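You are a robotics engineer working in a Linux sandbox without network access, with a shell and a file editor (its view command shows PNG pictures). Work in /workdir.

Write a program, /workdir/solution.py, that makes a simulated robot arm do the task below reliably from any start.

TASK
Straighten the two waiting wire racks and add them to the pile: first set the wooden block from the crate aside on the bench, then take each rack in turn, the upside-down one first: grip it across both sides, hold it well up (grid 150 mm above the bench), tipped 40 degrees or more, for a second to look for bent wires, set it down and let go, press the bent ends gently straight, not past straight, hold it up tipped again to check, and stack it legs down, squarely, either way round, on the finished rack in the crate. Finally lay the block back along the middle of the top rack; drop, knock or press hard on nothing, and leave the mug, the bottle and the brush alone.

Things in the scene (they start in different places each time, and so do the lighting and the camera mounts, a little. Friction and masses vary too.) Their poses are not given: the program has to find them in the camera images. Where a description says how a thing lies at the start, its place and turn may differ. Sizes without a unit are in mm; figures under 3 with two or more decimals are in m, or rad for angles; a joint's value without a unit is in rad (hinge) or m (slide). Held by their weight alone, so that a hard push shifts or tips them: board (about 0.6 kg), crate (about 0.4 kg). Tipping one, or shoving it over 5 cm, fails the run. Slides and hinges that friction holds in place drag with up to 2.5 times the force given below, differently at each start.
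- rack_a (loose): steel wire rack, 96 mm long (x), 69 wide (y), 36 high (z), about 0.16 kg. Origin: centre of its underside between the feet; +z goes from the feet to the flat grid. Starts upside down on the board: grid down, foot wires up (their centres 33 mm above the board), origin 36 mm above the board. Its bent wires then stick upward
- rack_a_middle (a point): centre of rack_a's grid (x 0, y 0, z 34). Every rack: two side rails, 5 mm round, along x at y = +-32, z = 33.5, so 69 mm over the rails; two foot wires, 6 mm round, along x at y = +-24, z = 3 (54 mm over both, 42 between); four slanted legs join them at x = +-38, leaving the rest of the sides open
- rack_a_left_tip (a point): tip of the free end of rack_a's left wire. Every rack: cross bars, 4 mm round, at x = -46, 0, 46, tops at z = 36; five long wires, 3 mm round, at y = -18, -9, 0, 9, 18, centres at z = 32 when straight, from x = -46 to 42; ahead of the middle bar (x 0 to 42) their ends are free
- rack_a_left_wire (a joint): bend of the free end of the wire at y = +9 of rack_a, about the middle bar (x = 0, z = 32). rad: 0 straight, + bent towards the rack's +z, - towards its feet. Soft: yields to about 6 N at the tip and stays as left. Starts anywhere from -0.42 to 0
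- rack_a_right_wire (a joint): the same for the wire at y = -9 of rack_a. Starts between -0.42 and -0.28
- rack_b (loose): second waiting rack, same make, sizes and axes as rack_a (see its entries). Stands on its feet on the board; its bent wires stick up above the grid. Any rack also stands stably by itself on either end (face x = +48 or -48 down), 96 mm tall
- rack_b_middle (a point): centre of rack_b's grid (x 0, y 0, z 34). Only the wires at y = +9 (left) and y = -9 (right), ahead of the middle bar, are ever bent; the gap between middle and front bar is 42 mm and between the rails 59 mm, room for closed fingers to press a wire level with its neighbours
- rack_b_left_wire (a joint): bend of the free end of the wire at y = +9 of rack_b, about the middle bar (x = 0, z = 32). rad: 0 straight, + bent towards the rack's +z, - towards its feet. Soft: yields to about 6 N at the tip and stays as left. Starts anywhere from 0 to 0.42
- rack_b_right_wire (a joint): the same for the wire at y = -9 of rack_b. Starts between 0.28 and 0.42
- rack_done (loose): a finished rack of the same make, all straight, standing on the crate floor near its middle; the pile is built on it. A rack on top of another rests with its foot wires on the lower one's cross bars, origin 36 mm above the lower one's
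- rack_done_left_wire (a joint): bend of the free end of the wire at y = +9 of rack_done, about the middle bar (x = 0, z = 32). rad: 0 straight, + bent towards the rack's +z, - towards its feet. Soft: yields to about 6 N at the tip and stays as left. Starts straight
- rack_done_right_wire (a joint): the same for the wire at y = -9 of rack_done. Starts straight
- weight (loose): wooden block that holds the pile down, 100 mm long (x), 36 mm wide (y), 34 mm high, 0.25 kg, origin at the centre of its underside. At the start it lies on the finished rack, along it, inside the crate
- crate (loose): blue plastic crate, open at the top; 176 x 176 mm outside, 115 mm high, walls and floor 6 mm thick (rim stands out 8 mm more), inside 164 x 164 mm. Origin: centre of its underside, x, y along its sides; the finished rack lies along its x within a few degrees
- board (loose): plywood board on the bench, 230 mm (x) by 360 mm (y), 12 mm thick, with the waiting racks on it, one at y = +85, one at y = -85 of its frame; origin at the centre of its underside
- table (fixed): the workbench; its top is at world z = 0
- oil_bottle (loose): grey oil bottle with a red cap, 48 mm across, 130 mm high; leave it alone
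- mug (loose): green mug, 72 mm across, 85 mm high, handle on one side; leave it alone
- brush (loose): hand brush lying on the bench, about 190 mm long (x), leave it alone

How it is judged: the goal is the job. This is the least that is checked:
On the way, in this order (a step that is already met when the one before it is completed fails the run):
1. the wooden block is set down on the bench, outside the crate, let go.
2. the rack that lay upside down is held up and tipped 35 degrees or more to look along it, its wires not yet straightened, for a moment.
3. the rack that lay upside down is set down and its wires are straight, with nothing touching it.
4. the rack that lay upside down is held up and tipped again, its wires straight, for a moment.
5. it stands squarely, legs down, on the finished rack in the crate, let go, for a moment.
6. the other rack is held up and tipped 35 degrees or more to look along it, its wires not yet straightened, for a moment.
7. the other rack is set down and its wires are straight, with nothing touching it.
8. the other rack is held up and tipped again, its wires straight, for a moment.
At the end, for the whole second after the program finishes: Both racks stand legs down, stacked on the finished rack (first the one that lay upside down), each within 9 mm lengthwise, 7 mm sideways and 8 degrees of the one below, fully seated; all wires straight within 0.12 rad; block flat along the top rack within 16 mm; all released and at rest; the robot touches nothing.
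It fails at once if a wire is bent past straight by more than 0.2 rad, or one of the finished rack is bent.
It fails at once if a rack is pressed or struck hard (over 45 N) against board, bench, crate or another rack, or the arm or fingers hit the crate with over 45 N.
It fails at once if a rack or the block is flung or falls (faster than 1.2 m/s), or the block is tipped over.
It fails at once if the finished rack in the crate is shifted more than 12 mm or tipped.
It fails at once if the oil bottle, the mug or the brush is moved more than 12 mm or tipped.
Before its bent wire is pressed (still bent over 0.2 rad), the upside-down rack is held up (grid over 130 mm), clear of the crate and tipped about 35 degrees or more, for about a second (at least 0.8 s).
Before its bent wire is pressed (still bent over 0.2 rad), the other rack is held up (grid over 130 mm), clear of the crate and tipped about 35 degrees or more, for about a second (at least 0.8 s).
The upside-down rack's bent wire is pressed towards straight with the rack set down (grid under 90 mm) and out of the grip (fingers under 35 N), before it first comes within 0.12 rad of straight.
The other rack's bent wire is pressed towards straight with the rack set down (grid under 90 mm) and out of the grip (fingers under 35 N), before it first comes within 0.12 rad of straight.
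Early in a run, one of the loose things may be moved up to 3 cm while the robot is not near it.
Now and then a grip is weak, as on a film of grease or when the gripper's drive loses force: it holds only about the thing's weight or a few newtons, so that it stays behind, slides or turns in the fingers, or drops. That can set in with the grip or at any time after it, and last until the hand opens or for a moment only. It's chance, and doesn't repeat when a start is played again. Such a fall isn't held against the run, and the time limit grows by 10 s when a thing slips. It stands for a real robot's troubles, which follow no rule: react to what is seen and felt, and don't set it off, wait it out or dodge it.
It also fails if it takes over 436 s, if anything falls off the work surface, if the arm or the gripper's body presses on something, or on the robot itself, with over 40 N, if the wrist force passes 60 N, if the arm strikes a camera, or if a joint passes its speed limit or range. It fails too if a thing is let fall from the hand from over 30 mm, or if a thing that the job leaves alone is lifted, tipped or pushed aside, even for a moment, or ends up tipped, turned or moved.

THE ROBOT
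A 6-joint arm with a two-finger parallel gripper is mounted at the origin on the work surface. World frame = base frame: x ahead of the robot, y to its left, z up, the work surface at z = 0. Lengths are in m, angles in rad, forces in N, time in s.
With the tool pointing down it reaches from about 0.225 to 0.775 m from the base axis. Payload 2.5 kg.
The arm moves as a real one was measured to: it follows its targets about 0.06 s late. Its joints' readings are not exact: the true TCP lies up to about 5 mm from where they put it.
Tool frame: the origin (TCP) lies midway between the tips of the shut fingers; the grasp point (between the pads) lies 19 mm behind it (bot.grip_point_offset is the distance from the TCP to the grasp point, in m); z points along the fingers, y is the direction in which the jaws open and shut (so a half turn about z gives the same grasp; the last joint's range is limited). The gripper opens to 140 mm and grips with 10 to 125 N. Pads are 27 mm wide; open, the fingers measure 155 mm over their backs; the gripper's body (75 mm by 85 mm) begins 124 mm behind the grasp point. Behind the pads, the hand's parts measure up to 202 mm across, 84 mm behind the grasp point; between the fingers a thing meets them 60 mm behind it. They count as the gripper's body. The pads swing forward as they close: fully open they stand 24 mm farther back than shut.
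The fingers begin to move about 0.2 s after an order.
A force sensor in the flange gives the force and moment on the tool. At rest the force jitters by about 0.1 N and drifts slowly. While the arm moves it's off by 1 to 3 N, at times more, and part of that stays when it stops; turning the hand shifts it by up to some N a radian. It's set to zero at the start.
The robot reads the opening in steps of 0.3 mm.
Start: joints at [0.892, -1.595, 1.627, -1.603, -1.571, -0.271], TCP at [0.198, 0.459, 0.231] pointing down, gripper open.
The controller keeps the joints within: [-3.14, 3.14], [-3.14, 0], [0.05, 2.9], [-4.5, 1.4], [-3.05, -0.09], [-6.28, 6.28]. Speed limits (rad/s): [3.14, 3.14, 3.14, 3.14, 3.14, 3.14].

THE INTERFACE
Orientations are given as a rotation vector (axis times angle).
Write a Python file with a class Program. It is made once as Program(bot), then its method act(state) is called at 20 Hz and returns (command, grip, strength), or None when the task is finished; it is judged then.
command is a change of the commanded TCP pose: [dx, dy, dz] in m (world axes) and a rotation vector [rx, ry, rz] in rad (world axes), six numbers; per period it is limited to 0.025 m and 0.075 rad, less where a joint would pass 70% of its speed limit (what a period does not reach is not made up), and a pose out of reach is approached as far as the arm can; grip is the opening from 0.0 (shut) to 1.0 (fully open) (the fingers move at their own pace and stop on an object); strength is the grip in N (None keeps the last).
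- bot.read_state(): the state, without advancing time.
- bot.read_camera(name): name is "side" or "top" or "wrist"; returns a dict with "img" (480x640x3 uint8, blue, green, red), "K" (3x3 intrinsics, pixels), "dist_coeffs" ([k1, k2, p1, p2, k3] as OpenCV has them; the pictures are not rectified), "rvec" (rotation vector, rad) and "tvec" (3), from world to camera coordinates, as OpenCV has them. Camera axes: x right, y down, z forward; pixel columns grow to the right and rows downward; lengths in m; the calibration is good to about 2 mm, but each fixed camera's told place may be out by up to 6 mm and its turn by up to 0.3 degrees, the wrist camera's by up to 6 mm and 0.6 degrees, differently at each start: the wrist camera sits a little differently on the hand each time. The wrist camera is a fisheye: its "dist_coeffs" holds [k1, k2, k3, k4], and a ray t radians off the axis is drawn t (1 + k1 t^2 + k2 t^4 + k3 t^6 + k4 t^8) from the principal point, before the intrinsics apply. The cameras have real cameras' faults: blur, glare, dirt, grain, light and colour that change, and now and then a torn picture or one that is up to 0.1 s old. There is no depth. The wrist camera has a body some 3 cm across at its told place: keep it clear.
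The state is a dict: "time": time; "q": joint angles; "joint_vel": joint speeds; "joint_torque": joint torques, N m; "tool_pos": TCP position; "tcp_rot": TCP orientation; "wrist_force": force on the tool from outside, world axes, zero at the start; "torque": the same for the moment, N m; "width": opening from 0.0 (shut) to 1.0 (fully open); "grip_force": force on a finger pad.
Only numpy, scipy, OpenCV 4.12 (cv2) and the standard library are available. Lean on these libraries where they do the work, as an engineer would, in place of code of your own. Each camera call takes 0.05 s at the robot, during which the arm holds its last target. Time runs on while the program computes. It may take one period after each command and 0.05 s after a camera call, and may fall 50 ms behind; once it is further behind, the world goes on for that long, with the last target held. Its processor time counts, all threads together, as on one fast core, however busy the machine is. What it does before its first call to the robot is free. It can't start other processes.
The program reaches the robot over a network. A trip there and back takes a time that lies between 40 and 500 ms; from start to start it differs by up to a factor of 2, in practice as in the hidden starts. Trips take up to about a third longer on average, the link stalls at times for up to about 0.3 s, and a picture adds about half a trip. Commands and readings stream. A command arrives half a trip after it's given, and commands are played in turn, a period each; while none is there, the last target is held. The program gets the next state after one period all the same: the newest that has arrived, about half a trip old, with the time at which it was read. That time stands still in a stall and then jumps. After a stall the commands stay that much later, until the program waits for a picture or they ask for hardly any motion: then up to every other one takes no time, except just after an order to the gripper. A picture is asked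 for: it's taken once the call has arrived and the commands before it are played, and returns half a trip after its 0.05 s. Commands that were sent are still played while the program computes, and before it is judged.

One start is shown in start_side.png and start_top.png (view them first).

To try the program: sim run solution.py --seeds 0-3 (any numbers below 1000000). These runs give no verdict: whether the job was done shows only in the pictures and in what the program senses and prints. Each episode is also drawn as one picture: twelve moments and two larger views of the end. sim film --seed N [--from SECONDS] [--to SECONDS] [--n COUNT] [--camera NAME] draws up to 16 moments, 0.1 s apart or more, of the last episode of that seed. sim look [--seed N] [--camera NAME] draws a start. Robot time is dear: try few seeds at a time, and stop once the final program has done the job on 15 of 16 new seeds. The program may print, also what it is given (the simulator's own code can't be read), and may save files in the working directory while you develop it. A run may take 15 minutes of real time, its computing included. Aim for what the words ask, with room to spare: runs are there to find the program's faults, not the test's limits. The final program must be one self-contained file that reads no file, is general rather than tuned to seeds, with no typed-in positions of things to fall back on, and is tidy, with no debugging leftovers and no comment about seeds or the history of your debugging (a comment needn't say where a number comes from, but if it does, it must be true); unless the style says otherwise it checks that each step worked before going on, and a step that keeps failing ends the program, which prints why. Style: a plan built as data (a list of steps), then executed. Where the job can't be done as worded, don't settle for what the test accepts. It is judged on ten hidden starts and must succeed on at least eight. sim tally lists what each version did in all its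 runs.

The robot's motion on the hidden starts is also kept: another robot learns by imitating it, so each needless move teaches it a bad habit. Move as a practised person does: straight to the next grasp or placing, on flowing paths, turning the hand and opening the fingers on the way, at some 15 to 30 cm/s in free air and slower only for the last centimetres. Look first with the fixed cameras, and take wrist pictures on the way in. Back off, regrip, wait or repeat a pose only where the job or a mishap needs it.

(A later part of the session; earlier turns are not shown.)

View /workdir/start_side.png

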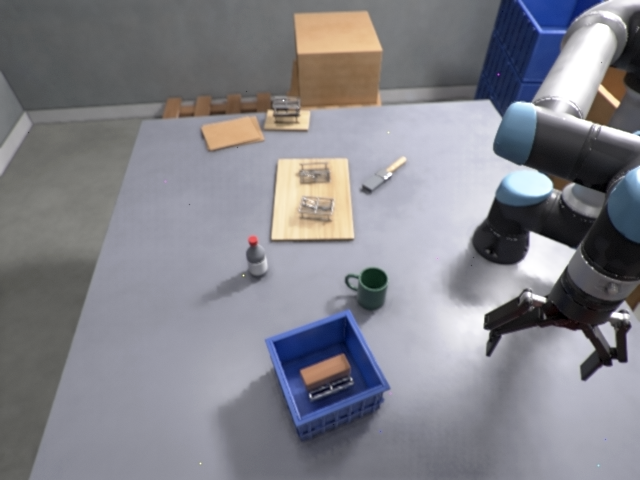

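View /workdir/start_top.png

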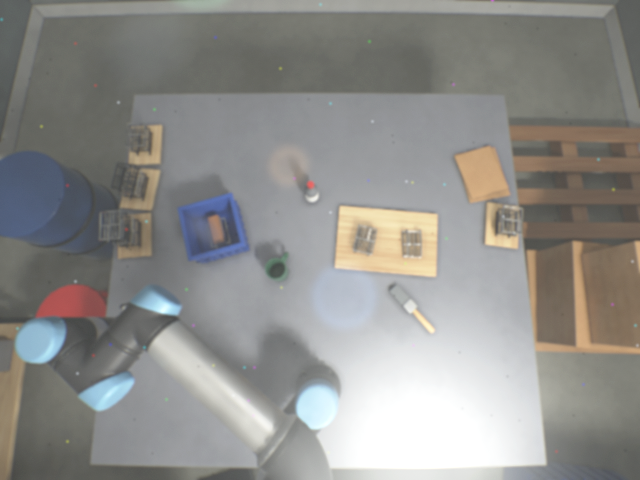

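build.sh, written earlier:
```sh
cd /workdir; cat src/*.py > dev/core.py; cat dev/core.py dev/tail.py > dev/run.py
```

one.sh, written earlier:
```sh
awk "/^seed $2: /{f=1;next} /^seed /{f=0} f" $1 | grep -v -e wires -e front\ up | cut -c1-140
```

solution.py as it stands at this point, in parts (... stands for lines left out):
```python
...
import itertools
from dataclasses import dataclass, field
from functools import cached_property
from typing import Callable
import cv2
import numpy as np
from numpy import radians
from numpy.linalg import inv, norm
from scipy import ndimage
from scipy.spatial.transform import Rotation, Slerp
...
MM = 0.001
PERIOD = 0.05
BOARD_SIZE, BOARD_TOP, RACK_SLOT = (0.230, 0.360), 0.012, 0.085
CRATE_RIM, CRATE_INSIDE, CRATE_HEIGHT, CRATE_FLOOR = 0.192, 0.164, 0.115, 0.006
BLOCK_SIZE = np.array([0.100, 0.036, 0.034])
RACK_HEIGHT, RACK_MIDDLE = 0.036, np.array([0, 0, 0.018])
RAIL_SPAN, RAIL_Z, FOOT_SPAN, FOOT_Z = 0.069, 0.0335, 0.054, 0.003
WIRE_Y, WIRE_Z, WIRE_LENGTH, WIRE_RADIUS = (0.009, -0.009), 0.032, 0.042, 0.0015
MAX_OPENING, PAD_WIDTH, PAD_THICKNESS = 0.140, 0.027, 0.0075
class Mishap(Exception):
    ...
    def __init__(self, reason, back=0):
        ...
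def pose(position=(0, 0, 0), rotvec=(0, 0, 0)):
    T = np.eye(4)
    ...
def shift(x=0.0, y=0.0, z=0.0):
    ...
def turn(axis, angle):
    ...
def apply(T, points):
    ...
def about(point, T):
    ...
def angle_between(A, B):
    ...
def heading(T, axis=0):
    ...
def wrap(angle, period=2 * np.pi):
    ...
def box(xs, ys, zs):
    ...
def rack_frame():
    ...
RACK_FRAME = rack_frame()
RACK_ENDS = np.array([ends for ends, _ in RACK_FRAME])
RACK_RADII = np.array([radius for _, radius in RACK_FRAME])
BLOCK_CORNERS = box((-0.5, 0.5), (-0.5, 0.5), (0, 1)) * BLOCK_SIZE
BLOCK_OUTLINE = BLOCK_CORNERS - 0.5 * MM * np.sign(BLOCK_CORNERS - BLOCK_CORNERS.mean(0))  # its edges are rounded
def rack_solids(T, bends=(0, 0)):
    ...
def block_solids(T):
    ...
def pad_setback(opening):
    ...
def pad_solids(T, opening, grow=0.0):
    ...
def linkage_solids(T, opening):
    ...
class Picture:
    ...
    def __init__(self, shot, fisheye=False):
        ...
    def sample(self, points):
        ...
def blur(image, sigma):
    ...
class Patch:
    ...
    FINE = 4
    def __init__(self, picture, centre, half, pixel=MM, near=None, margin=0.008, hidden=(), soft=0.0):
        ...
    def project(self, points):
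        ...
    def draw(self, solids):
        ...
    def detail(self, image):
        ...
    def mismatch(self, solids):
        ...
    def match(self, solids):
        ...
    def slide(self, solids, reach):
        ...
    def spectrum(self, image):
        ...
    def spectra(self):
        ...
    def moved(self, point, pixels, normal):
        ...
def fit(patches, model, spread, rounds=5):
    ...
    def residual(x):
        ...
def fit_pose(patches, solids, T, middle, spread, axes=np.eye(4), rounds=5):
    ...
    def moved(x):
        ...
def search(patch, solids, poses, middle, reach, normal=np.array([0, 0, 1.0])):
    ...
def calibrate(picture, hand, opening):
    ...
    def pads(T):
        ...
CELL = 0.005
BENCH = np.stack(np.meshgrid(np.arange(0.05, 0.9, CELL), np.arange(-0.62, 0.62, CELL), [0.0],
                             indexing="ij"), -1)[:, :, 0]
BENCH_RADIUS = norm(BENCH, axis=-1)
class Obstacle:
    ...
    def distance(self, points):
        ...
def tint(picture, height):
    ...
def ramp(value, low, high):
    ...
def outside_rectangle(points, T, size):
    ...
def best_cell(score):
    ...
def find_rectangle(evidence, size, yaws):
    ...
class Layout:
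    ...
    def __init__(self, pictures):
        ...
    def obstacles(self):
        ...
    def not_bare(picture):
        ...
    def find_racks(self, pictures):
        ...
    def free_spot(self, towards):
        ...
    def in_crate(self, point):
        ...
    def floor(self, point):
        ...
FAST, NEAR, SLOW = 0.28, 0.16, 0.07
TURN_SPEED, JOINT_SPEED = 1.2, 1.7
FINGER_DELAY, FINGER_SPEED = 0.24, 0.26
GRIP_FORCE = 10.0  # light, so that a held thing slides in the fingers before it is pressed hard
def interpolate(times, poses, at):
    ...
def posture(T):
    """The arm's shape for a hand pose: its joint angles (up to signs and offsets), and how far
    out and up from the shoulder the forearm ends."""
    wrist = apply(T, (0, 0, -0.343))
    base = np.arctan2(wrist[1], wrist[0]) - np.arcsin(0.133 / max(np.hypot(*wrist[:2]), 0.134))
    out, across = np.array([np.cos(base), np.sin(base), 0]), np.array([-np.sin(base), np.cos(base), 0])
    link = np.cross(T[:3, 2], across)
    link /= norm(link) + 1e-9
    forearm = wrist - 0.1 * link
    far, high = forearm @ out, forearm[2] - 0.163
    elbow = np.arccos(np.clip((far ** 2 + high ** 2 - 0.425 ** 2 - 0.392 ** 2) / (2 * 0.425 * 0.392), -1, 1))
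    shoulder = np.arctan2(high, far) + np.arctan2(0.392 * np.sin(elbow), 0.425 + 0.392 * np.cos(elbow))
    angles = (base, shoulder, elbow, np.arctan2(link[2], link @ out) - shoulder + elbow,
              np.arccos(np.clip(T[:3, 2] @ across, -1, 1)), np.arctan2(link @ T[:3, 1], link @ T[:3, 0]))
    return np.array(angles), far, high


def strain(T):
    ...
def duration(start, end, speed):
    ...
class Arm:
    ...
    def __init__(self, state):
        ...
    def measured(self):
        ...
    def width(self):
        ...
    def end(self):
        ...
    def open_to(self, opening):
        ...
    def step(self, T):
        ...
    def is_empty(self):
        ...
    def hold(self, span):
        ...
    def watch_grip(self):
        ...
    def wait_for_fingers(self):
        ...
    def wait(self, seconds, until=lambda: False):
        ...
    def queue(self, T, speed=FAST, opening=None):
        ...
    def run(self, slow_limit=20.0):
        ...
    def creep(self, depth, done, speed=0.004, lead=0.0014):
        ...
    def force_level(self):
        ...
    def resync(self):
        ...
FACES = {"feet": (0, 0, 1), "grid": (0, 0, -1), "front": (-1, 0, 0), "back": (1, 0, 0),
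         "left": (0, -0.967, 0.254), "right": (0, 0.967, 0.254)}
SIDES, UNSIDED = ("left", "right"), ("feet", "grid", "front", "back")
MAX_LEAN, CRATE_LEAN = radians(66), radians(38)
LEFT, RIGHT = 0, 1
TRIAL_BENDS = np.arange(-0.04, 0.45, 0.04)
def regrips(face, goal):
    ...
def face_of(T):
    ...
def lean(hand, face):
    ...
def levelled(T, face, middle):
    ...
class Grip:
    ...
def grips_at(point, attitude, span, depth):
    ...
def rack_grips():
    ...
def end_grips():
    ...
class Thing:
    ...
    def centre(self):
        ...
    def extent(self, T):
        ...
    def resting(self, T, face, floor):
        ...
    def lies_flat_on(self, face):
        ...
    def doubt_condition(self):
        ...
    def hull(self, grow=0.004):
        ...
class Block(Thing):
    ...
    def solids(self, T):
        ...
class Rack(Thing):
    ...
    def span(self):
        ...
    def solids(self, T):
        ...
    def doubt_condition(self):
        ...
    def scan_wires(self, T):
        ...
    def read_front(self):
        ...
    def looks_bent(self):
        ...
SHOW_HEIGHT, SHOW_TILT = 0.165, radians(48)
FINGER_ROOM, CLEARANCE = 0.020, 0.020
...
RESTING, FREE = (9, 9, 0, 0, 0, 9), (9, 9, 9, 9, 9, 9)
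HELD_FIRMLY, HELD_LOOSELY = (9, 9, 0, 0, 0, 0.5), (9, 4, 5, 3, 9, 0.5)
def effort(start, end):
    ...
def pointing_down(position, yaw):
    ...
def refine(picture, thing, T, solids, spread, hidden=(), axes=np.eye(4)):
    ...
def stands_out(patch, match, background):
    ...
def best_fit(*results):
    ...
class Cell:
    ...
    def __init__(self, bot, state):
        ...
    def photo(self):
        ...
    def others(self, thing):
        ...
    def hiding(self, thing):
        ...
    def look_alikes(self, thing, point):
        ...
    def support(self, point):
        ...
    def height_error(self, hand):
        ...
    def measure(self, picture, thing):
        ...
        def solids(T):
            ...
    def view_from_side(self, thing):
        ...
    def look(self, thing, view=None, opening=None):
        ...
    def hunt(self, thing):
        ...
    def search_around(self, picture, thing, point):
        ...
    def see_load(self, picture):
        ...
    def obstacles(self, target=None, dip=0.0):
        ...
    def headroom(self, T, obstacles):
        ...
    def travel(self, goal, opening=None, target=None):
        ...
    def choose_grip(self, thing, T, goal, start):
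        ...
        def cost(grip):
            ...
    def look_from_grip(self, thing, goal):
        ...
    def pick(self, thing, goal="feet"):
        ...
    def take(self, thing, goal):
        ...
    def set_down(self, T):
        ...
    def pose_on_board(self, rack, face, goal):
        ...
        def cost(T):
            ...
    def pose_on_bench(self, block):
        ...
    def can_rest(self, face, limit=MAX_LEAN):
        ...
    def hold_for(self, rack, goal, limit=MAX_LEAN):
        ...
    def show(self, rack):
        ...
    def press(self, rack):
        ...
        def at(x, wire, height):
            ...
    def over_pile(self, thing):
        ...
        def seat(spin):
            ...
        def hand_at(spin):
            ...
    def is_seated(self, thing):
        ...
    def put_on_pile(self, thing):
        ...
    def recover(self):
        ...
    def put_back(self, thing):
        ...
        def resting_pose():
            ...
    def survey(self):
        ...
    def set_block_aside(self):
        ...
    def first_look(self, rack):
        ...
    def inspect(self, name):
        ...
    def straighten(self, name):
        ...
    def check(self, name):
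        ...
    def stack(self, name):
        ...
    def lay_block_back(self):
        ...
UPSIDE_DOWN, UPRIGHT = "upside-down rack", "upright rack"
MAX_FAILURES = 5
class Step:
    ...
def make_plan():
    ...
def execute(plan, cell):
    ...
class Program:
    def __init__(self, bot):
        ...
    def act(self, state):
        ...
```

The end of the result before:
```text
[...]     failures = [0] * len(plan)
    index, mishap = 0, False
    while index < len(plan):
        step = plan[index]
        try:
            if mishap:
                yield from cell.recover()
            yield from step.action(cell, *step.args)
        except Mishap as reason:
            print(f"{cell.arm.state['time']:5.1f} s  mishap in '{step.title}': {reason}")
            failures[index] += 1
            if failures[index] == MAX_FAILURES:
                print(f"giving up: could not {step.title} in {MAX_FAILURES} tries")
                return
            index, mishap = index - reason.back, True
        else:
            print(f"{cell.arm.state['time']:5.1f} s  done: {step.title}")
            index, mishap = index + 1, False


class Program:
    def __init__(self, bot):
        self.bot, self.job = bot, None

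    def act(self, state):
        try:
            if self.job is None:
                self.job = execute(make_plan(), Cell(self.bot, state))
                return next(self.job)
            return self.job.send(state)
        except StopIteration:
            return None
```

```bash
cd /workdir && cat dev/sub.py && grep -n "corners = np.vstack\|for _, T in search(wide, thing.solids, poses, thing.middle, 0.052)\[:4\|felt = yield from arm.creep\|def creep\|def posture\|def is_seated\|def put_on_pile" -A1 src/*.py | cut -c1-200; grep -n "def is_seated" -A26 src/f_cell.py
```

```text
def sub(f,*pairs):
    s=open(f).read()
    for a,b in pairs:
        assert a in s,(f,a)
        s=s.replace(a,b)
    open(f,'w').write(s)
src/d_arm.py:19:def posture(T):
src/d_arm.py-20-    """The arm's shape for a hand pose: its joint angles (up to signs and offsets), and how far
--
src/d_arm.py:145:    def creep(self, depth, done, speed=0.004, lead=0.0014):
src/d_arm.py-146-        """Feel down until done(); False if `depth` is used up first. The target never gets more
--
src/e_things.py:119:    corners = np.vstack([box((-0.048, 0.048), (-0.0345, 0.0345), [0.036]), box((-0.048, 0.048), (-0.0257, 0.0257), [0])])
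src/e_things.py-120-    faces, good_match, slip_gain = tuple(FACES), 0.42, 0.04
--
src/f_cell.py:172:            for _, T in search(wide, thing.solids, poses, thing.middle, 0.052)[:4 if self.layout.in_crate(place) else 2]:
src/f_cell.py-173-                below = self.look_alikes(thing, apply(T, thing.middle))
--
src/f_cell.py:428:                felt = yield from arm.creep(0.007, lambda: arm.forces[-1] - free > min(yielding + 4.0, 21.0), 0.003, 0.0022)
src/f_cell.py-429-                trace("press", yielding, arm.forces[-1] - free, (arm.state["tool_pos"][2] - level) / MM, felt)
--
src/f_cell.py:467:    def is_seated(self, thing):
src/f_cell.py-468-        """Look at a thing in the crate: does it sit squarely on the pile?"""
--
src/f_cell.py:483:    def put_on_pile(self, thing):
src/f_cell.py-484-        if self.held is None and self.layout.in_crate(thing.centre()) and (yield from self.is_seated(thing)):
467:    def is_seated(self, thing):
468-        """Look at a thing in the crate: does it sit squarely on the pile?"""
469-        arm = self.arm
470-        hand = arm.end()
471-        height = max(CRATE_HEIGHT, thing.extent(thing.T)[1]) + 0.035
472-        view = pointing_down(np.r_[thing.centre()[:2], height], heading(hand)) @ shift(x=-0.02)
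473-        if thing.state != "seen":
474-            yield from self.look(thing, view)
475-        offset = inv(self.pile[-1].T) @ thing.T
476-        errors = np.abs([*offset[:2, 3], offset[2, 3] - RACK_HEIGHT, wrap(heading(offset), np.pi),
477-                         np.arccos(np.clip(offset[2, 2], -1, 1))])
478-        print(f"the {thing.name} lies {errors[0] / MM:.1f} mm lengthwise, {errors[1] / MM:.1f} mm sideways "
479-              f"and {np.degrees(errors[3]):.1f} degrees off the rack below")
480-        trace("seat", thing.name, errors * (1e3, 1e3, 1e3, 57.3, 57.3))
481-        return np.all(errors < thing.seat_tolerance)
482-
483-    def put_on_pile(self, thing):
484-        if self.held is None and self.layout.in_crate(thing.centre()) and (yield from self.is_seated(thing)):
485-            return
486-        yield from self.hold_for(thing, "feet", CRATE_LEAN)
487-        yield from self.set_down((yield from self.over_pile(thing)))
488-        if not (yield from self.is_seated(thing)):
489-            raise Mishap(f"the {thing.name} does not sit squarely on the pile")
490-
491-    def recover(self):
492-        """After a mishap, leave the hand empty and clear of things; only a thing that is most of
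493-        the way to the pile stays in it."""
```

```bash
cd /workdir && python3 - <<'E'
import sys; sys.path.insert(0,'dev')
from sub import sub
sub('src/e_things.py',("box((-0.048, 0.048), (-0.0345, 0.0345), [0.036]), box(","box((-0.048, 0.048), (-0.0345, 0.0345), [0.036]),\n                         box("))
sub('src/f_cell.py',
("            for _, T in search(wide, thing.solids, poses, thing.middle, 0.052)[:4 if self.layout.in_crate(place) else 2]:\n",
 "            candidates = search(wide, thing.solids, poses, thing.middle, 0.052)\n            for _, T in candidates[:4 if self.layout.in_crate(place) else 2]:\n"),
("                felt = yield from arm.creep(0.007, lambda: arm.forces[-1] - free > min(yielding + 4.0, 21.0), 0.003, 0.0022)\n",
 "                firm = free + min(yielding + 4.0, 21.0)\n                felt = yield from arm.creep(0.007, lambda: arm.forces[-1] > firm, 0.003, 0.0022)\n"),
('degrees off the rack below")','degrees off its seat")'),
("        yield from self.hold_for(thing, \"feet\", CRATE_LEAN)\n",
 "        if thing is not self.block:\n            yield from self.hold_for(thing, \"feet\", CRATE_LEAN)\n        elif self.held is None:\n            yield from self.pick(thing)\n"))
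sub('src/d_arm.py',
('''"""Feel down until done(); False if `depth` is used up first. The target never gets more
        than `lead` ahead of the last reading, which bounds the force however late that is."""''',
'''"""Feel down until done() or the hand stalls; False if `depth` is used up first. The target never
        gets more than `lead` ahead of the last reading, which bounds the force however late that is."""'''),
('''where the forearm ends."""''','''x''') if False else ('''out and up from the shoulder the forearm ends."""''','''out and up from the shoulder the forearm ends. The link lengths are those of a UR5e."""'''))
E
sh dev/build.sh; awk 'length>120' solution.py | wc -l; python3 -m pyflakes solution.py 2>&1 | head; python3 - <<'E'
import re,ast
s=open('/workdir/solution.py').read()
t=ast.parse(s)
names=set()
for n in ast.walk(t):
    if isinstance(n,(ast.FunctionDef,ast.ClassDef)): names.add(n.name)
    if isinstance(n,ast.Name) and isinstance(n.ctx,ast.Store): names.add(n.id)
    if isinstance(n,ast.Attribute) and isinstance(n.ctx,ast.Store): names.add(n.attr)
print([n for n in names if len(re.findall(r'\b'+n+r'\b',s))<2])
E
sim run solution.py --seeds 200-203 > fin1.txt 2>&1; cat fin1.txt
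```

```text
0
['act', 'Program']
seed 200: ran (89.02 s, 0.82 s of it while the program computed)
  peaks (forces smoothed over 0.04 s; joint_speed as a share of its limit): {'wrist_N': 23.57, 'joint_speed': 0.52}
  printed:
      0.0 s  done: survey the bench
      9.7 s  done: set the block aside
     16.6 s  done: inspect the upside-down rack
    the wire yielded to 14 N and came level +1.1 mm from the expected height
     28.9 s  done: straighten the upside-down rack
     33.0 s  done: check the upside-down rack
    the upside-down rack lies 1.7 mm lengthwise, 0.3 mm sideways and 0.1 degrees off its seat
     48.5 s  done: stack the upside-down rack
     56.8 s  done: inspect the upright rack
    the wire yielded to 12 N and came level +0.2 mm from the expected height
     66.4 s  done: straighten the upright rack
     70.5 s  done: check the upright rack
    the upright rack lies 0.9 mm lengthwise, 0.1 mm sideways and 0.1 degrees off its seat
     78.1 s  done: stack the upright rack
    the block lies 0.1 mm lengthwise, 0.0 mm sideways and 0.2 degrees off its seat
     87.6 s  done: lay the block back
seed 201: ran (91.13 s, 1.46 s of it while the program computed)
  peaks (forces smoothed over 0.04 s; joint_speed as a share of its limit): {'wrist_N': 22.39, 'joint_speed': 0.5}
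  printed:
      0.0 s  done: survey the bench
      8.9 s  done: set the block aside
     16.0 s  done: inspect the upside-down rack
    the wire yielded to 7 N and came level +1.4 mm from the expected height
     27.1 s  done: straighten the upside-down rack
     31.1 s  done: check the upside-down rack
    the upside-down rack lies 0.5 mm lengthwise, 0.9 mm sideways and 0.2 degrees off its seat
     48.9 s  done: stack the upside-down rack
     53.7 s  mishap in 'inspect the upright rack': the grip has given way
    while putting the upright rack back: it has slipped out of the fingers
     59.7 s  done: inspect the upright rack
    the wire yielded to 11 N and came level -0.3 mm from the expected height
     70.5 s  done: straighten the upright rack
     74.4 s  done: check the upright rack
    the upright rack lies 0.4 mm lengthwise, 0.6 mm sideways and 0.2 degrees off its seat
     80.9 s  done: stack the upright rack
    the block lies 2.8 mm lengthwise, 0.8 mm sideways and 0.2 degrees off its seat
     89.7 s  done: lay the block back
seed 202: ran (84.54 s, 0.88 s of it while the program computed)
  peaks (forces smoothed over 0.04 s; joint_speed as a share of its limit): {'wrist_N': 21.65, 'joint_speed': 0.47}
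  printed:
      0.0 s  done: survey the bench
      8.6 s  done: set the block aside
     15.0 s  done: inspect the upside-down rack
    the wire yielded to 9 N and came level +1.2 mm from the expected height
     26.1 s  done: straighten the upside-down rack
     30.0 s  done: check the upside-down rack
    the upside-down rack lies 0.8 mm lengthwise, 1.4 mm sideways and 0.8 degrees off its seat
     44.9 s  done: stack the upside-down rack
     52.4 s  done: inspect the upright rack
    the wire yielded to 9 N and came level +0.1 mm from the expected height
     63.0 s  done: straighten the upright rack
     66.9 s  done: check the upright rack
    the upright rack lies 0.0 mm lengthwise, 1.4 mm sideways and 0.1 degrees off its seat
     74.2 s  done: stack the upright rack
    the block lies 0.2 mm lengthwise, 1.9 mm sideways and 1.0 degrees off its seat
     83.1 s  done: lay the block back
seed 203: ran (91.36 s, 1.65 s of it while the program computed)
  peaks (forces smoothed over 0.04 s; joint_speed as a share of its limit): {'wrist_N': 24.49, 'joint_speed': 0.52}
  printed:
      0.0 s  done: survey the bench
      4.0 s  mishap in 'set the block aside': the finished rack cannot be seen
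     11.1 s  done: set the block aside
     18.6 s  done: inspect the upside-down rack
    the wire yielded to 9 N and came level +1.4 mm from the expected height
     30.2 s  done: straighten the upside-down rack
     34.4 s  done: check the upside-down rack
    the upside-down rack lies 1.6 mm lengthwise, 0.3 mm sideways and 0.1 degrees off its seat
     51.1 s  done: stack the upside-down rack
     58.5 s  done: inspect the upright rack
    the wire yielded to 10 N and came level -0.4 mm from the expected height
     69.5 s  done: straighten the upright rack
     73.7 s  done: check the upright rack
    the upright rack lies 1.0 mm lengthwise, 0.7 mm sideways and 0.2 degrees off its seat
     80.4 s  done: stack the upright rack
    the block lies 0.5 mm lengthwise, 0.8 mm sideways and 0.4 degrees off its seat
     89.9 s  done: lay the block back
seed 200 drawn, picture: /workdir/pics/film_77_200.png
seed 201 drawn, picture: /workdir/pics/film_77_201.png
seed 202 drawn, picture: /workdir/pics/film_77_202.png
seed 203 drawn, picture: /workdir/pics/film_77_203.png
4 run
```

View /workdir/pics/film_77_203.png

View /workdir/pics/film_77_201.png

```bash
cd /workdir && cat dev/tail.py dev/one.sh dev/show.py; grep -n "trace(" src/*.py | cut -c1-170; grep -h "measure\|finished" log[1-4].txt | grep finished | head -60
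```

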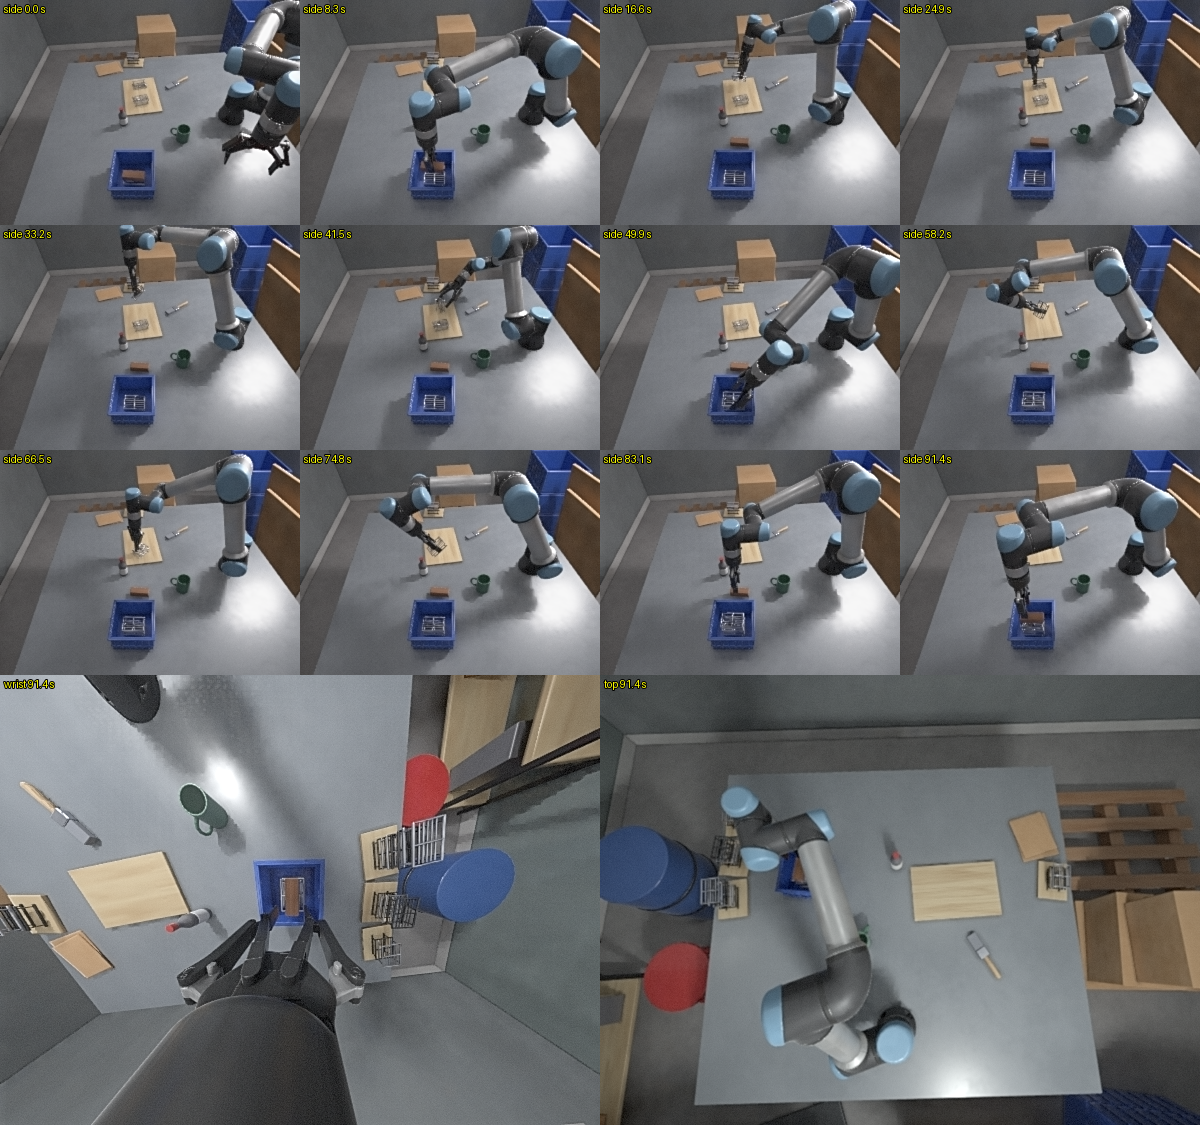

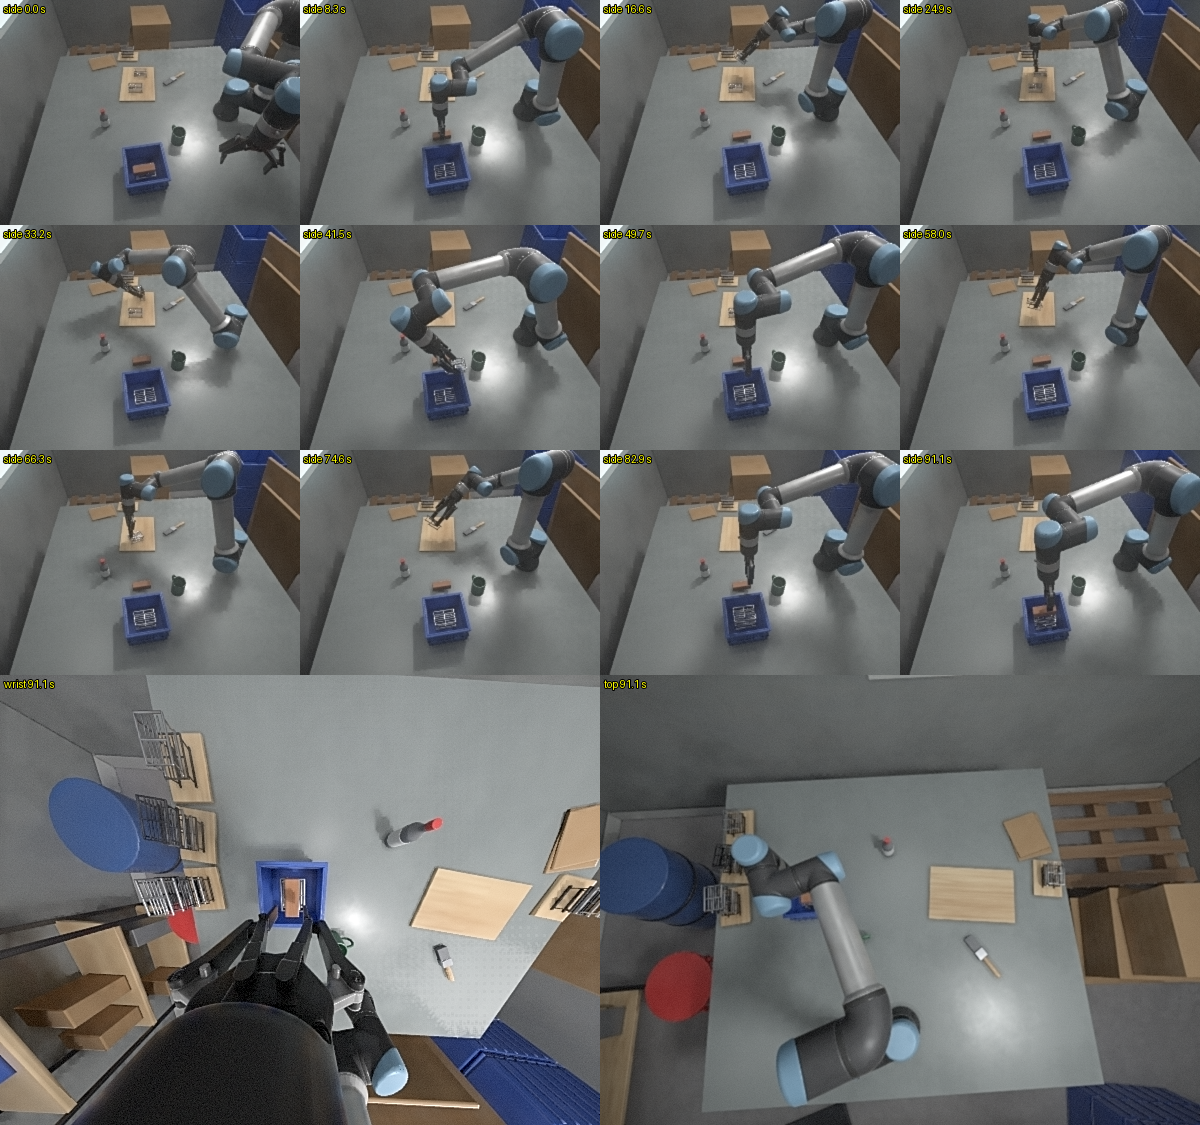

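```text

import pickle,time as _time
np.set_printoptions(precision=2,suppress=True,linewidth=200)
LOG=[];SEEN=[];SHOTS=[]
_pi=Picture.__init__
def _pinit(s,shot,fisheye=False):
    _pi(s,shot,fisheye); s.idx=len(SHOTS); SHOTS.append(shot)
Picture.__init__=_pinit
def trace(tag,*a):
    t='%5.1f'%LOG[-1][0]['time'] if LOG else '0'
    if tag in('measure','hunt','held'):
        th,pic,patch,solids,T,m=a[:6]
        SEEN.append(dict(tag=tag,name=th.name,t=t,idx=pic.idx,camT=pic.T,hand=pic.hand,hidden=pic.hidden,solids=solids,T=T,m=m,c=apply(T,th.middle),prior=th.T.copy()))
        if tag=='held':
            d=(apply(a[6],th.middle)-apply(a[7],th.middle))*1e3
            print(t,tag,th.name,'m %.2f'%m,'d',d,'ang %.1f'%np.degrees(angle_between(a[6],a[7])),'gain %.3f'%a[8])
        else: print(t,tag,th.name,face_of(T),'m %.2f'%m,apply(T,th.middle)*1e3,'d',(apply(T,th.middle)-th.centre())*1e3,'ang %.1f'%np.degrees(angle_between(T,th.T)))
    else: print(t,tag,*[x.name if isinstance(x,Thing) else (round(float(x),2) if isinstance(x,float) else x) for x in a])
_P=Program
class Program(_P):
    def act(s,st):
        if not LOG: s.id='%d'%(_time.time()*1e5%1e11); print('id',s.id)
        try: r=super().act(st)
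        except Exception:
            import traceback;print(traceback.format_exc());r=None
        LOG.append((st,r))
        if r is None: pickle.dump((SHOTS,SEEN,LOG),open('/workdir/data/run_%s.pkl'%s.id,'wb'))
        return r
awk "/^seed $2: /{f=1;next} /^seed /{f=0} f" $1 | grep -v -e wires -e front\ up | cut -c1-140
import sys,pickle
exec(open('/workdir/dev/core.py').read())
out=[]
for id in sys.argv[1].split(','):
  SH,SE,LOG=pickle.load(open(f'data/run_{id}.pkl','rb'))
  lo,hi=(float(sys.argv[2]),float(sys.argv[3])) if len(sys.argv)>2 else (0,999)
  for e in SE:
    if not lo<=float(e['t'])<=hi or (len(sys.argv)>4 and e['tag']!=sys.argv[4]):continue
    pic=Picture(SH[e['idx']],True);pic.T=e['camT'];pic.hidden=e['hidden'];p=Patch(pic,e['c'],.09,.6*MM)
    steps=np.arange(-p.mid,p.mid+1)*p.pixel
    I=np.exp(np.nan_to_num(pic.sample(e['c']+steps[None,:,None]*p.frame[:3,0]+steps[:,None,None]*p.frame[:3,1])));I=np.clip(I/np.percentile(I,99)*255,0,255).astype('u1')
    M=p.draw(e['solids'])>.5;E=M^ndimage.binary_erosion(M);I[E]=I[E]*.5+np.array((0,0,127));I[p.valid^ndimage.binary_erosion(p.valid)]=(0,255,0)
    cv2.putText(I,f"{e['t']} {e['tag']} {e['name'][:8]} {e['m']:.2f}",(2,14),0,.5,(0,255,255),1);out.append(I)
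while len(out)%6: out.append(out[0]*0)
cv2.imwrite('m.png',np.vstack([np.hstack(out[i:i+6]) for i in range(0,len(out),6)]))
src/e_things.py:156:        trace("front", self.name, [(r[1], round(r[2].max(), 3)) for r in readings], self.to_press)
src/e_things.py:161:        trace("wires", self.name, _, gains * 100)
src/f_cell.py:107:        trace("measure", thing, picture, patch, solids(T), T, match)
src/f_cell.py:149:            trace("hunt", thing, picture, None, thing.solids(T), T, match)
src/f_cell.py:198:        trace("held", thing, picture, thing.patch, thing.solids(T), T, match, inv(hand) @ T, self.in_hand, result[1] - firm[1])
src/f_cell.py:336:        trace("touch", thing.name, early / MM, stopped, touched)
src/f_cell.py:431:                trace("press", yielding, arm.forces[-1] - free, (arm.state["tool_pos"][2] - level) / MM, felt)
src/f_cell.py:482:        trace("seat", thing.name, errors * (1e3, 1e3, 1e3, 57.3, 57.3))
src/f_cell.py:551:        trace("calibrated", self.correction[:3, 3] / MM, match)
      3.2 measure finished rack feet m 0.79 [549.47 291.8   24.  ] d [ 3.54 -4.14  0.  ] ang 2.6
     39.0 measure finished rack feet m 0.76 [549.6  292.66  25.15] d [0.13 0.86 1.15] ang 0.2
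      3.8 measure finished rack feet m 0.58 [596.62 254.2   24.  ] d [-1.43  2.66  0.  ] ang 4.1
     42.8 measure finished rack feet m 0.72 [596.73 254.58  25.39] d [0.11 0.38 1.39] ang 0.6
      2.6 measure finished rack feet m 0.86 [496.92 335.93  24.  ] d [-4.24  0.31  0.  ] ang 2.0
     39.8 measure finished rack feet m 0.89 [496.12 336.14  25.27] d [-0.8   0.21  1.27] ang 0.4
      2.7 measure finished rack feet m 0.86 [534.42 301.96  24.  ] d [4.51 1.37 0.  ] ang 2.0
     38.4 measure finished rack feet m 0.85 [533.74 302.93  24.98] d [-0.68  0.96  0.98] ang 0.4
      3.1 measure finished rack feet m 0.71 [592.01 288.71  24.  ] d [5.91 1.39 0.  ] ang 4.3
     43.9 measure finished rack feet m 0.81 [590.11 290.33  24.94] d [-1.9   1.62  0.94] ang 0.3
      3.6 measure finished rack feet m 0.83 [568.7  283.13  24.  ] d [ 0.68 -2.96  0.  ] ang 1.0
     43.0 measure finished rack feet m 0.82 [568.43 284.05  25.25] d [-0.27  0.92  1.25] ang 0.1
      2.8 measure finished rack feet m 0.83 [465.8  275.78  24.  ] d [-4.84 -0.03  0.  ] ang 0.1
     38.2 measure finished rack feet m 0.79 [465.17 274.63  25.42] d [-0.63 -1.15  1.42] ang 0.6
      3.3 measure finished rack feet m 0.91 [542.87 351.64  24.  ] d [-5.09 -0.17  0.  ] ang 0.5
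     41.9 measure finished rack feet m 0.89 [542.63 351.96  25.16] d [-0.24  0.32  1.16] ang 0.5
      3.1 measure finished rack feet m 0.84 [555.53 257.64  24.  ] d [-2.76  0.42  0.  ] ang 2.6
     43.4 measure finished rack feet m 0.85 [555.28 258.01  25.05] d [-0.26  0.37  1.05] ang 0.1
      3.4 measure finished rack feet m 0.80 [595.59 292.09  24.  ] d [-5.74  0.76  0.  ] ang 1.7
     51.7 measure finished rack feet m 0.62 [596.66 293.68  24.85] d [1.07 1.59 0.85] ang 0.5
      2.9 measure finished rack feet m 0.84 [552.09 306.97  24.  ] d [ 4.37 -0.33  0.  ] ang 3.8
     44.7 measure finished rack feet m 0.88 [551.54 308.05  25.  ] d [-0.55  1.08  1.  ] ang 0.7
      3.0 measure finished rack feet m 0.84 [498.72 270.6   24.  ] d [-5.91  1.57 -0.  ] ang 3.8
     39.7 measure finished rack feet m 0.90 [498.13 271.26  25.19] d [-0.59  0.66  1.19] ang 0.2
      3.1 measure finished rack feet m 0.54 [616.39 325.66  24.  ] d [-6.02  3.65  0.  ] ang 4.6
     49.7 measure finished rack feet m 0.71 [617.07 329.04  26.99] d [0.68 3.38 2.99] ang 0.5
      3.3 measure finished rack feet m 0.83 [534.32 374.71  24.  ] d [-4.41  0.68  0.  ] ang 0.3
     52.7 measure finished rack feet m 0.83 [534.63 374.37  26.66] d [ 0.31 -0.34  2.66] ang 0.2
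      3.4 measure finished rack feet m 0.88 [562.09 338.68  24.  ] d [ 3.7  -0.68  0.  ] ang 3.9
     48.8 measure finished rack feet m 0.86 [562.52 339.66  24.83] d [0.43 0.97 0.83] ang 0.4
      3.1 measure finished rack feet m 0.88 [482.72 273.44  24.  ] d [ 0.16 -2.91  0.  ] ang 1.4
     42.9 measure finished rack feet m 0.87 [483.   274.07  27.1 ] d [0.27 0.63 3.1 ] ang 0.4
      3.2 measure finished rack feet m 0.77 [572.27 367.27  24.  ] d [ 1.21 -0.93  0.  ] ang 3.3
     41.8 measure finished rack feet m 0.87 [572.52 368.29  26.75] d [0.25 1.02 2.75] ang 0.5
     50.5 measure finished rack feet m 0.77 [575.81 369.    25.11] d [ 3.29  0.71 -1.64] ang 0.8
      2.8 measure finished rack feet m 0.83 [524.23 337.75  24.  ] d [4.11 0.6  0.  ] ang 4.2
     39.4 measure finished rack feet m 0.87 [524.09 338.08  26.2 ] d [-0.14  0.33  2.2 ] ang 0.7
      3.3 measure finished rack feet m 0.85 [555.9  335.76  24.  ] d [0.69 0.5  0.  ] ang 3.6
     50.6 measure finished rack feet m 0.84 [553.68 336.57  26.1 ] d [-2.22  0.81  2.1 ] ang 0.1
      2.9 measure finished rack feet m 0.85 [548.62 279.98  24.  ] d [-2.93 -1.89  0.  ] ang 0.5
     46.4 measure finished rack feet m 0.87 [549.65 280.11  27.08] d [1.03 0.13 3.08] ang 0.2
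```

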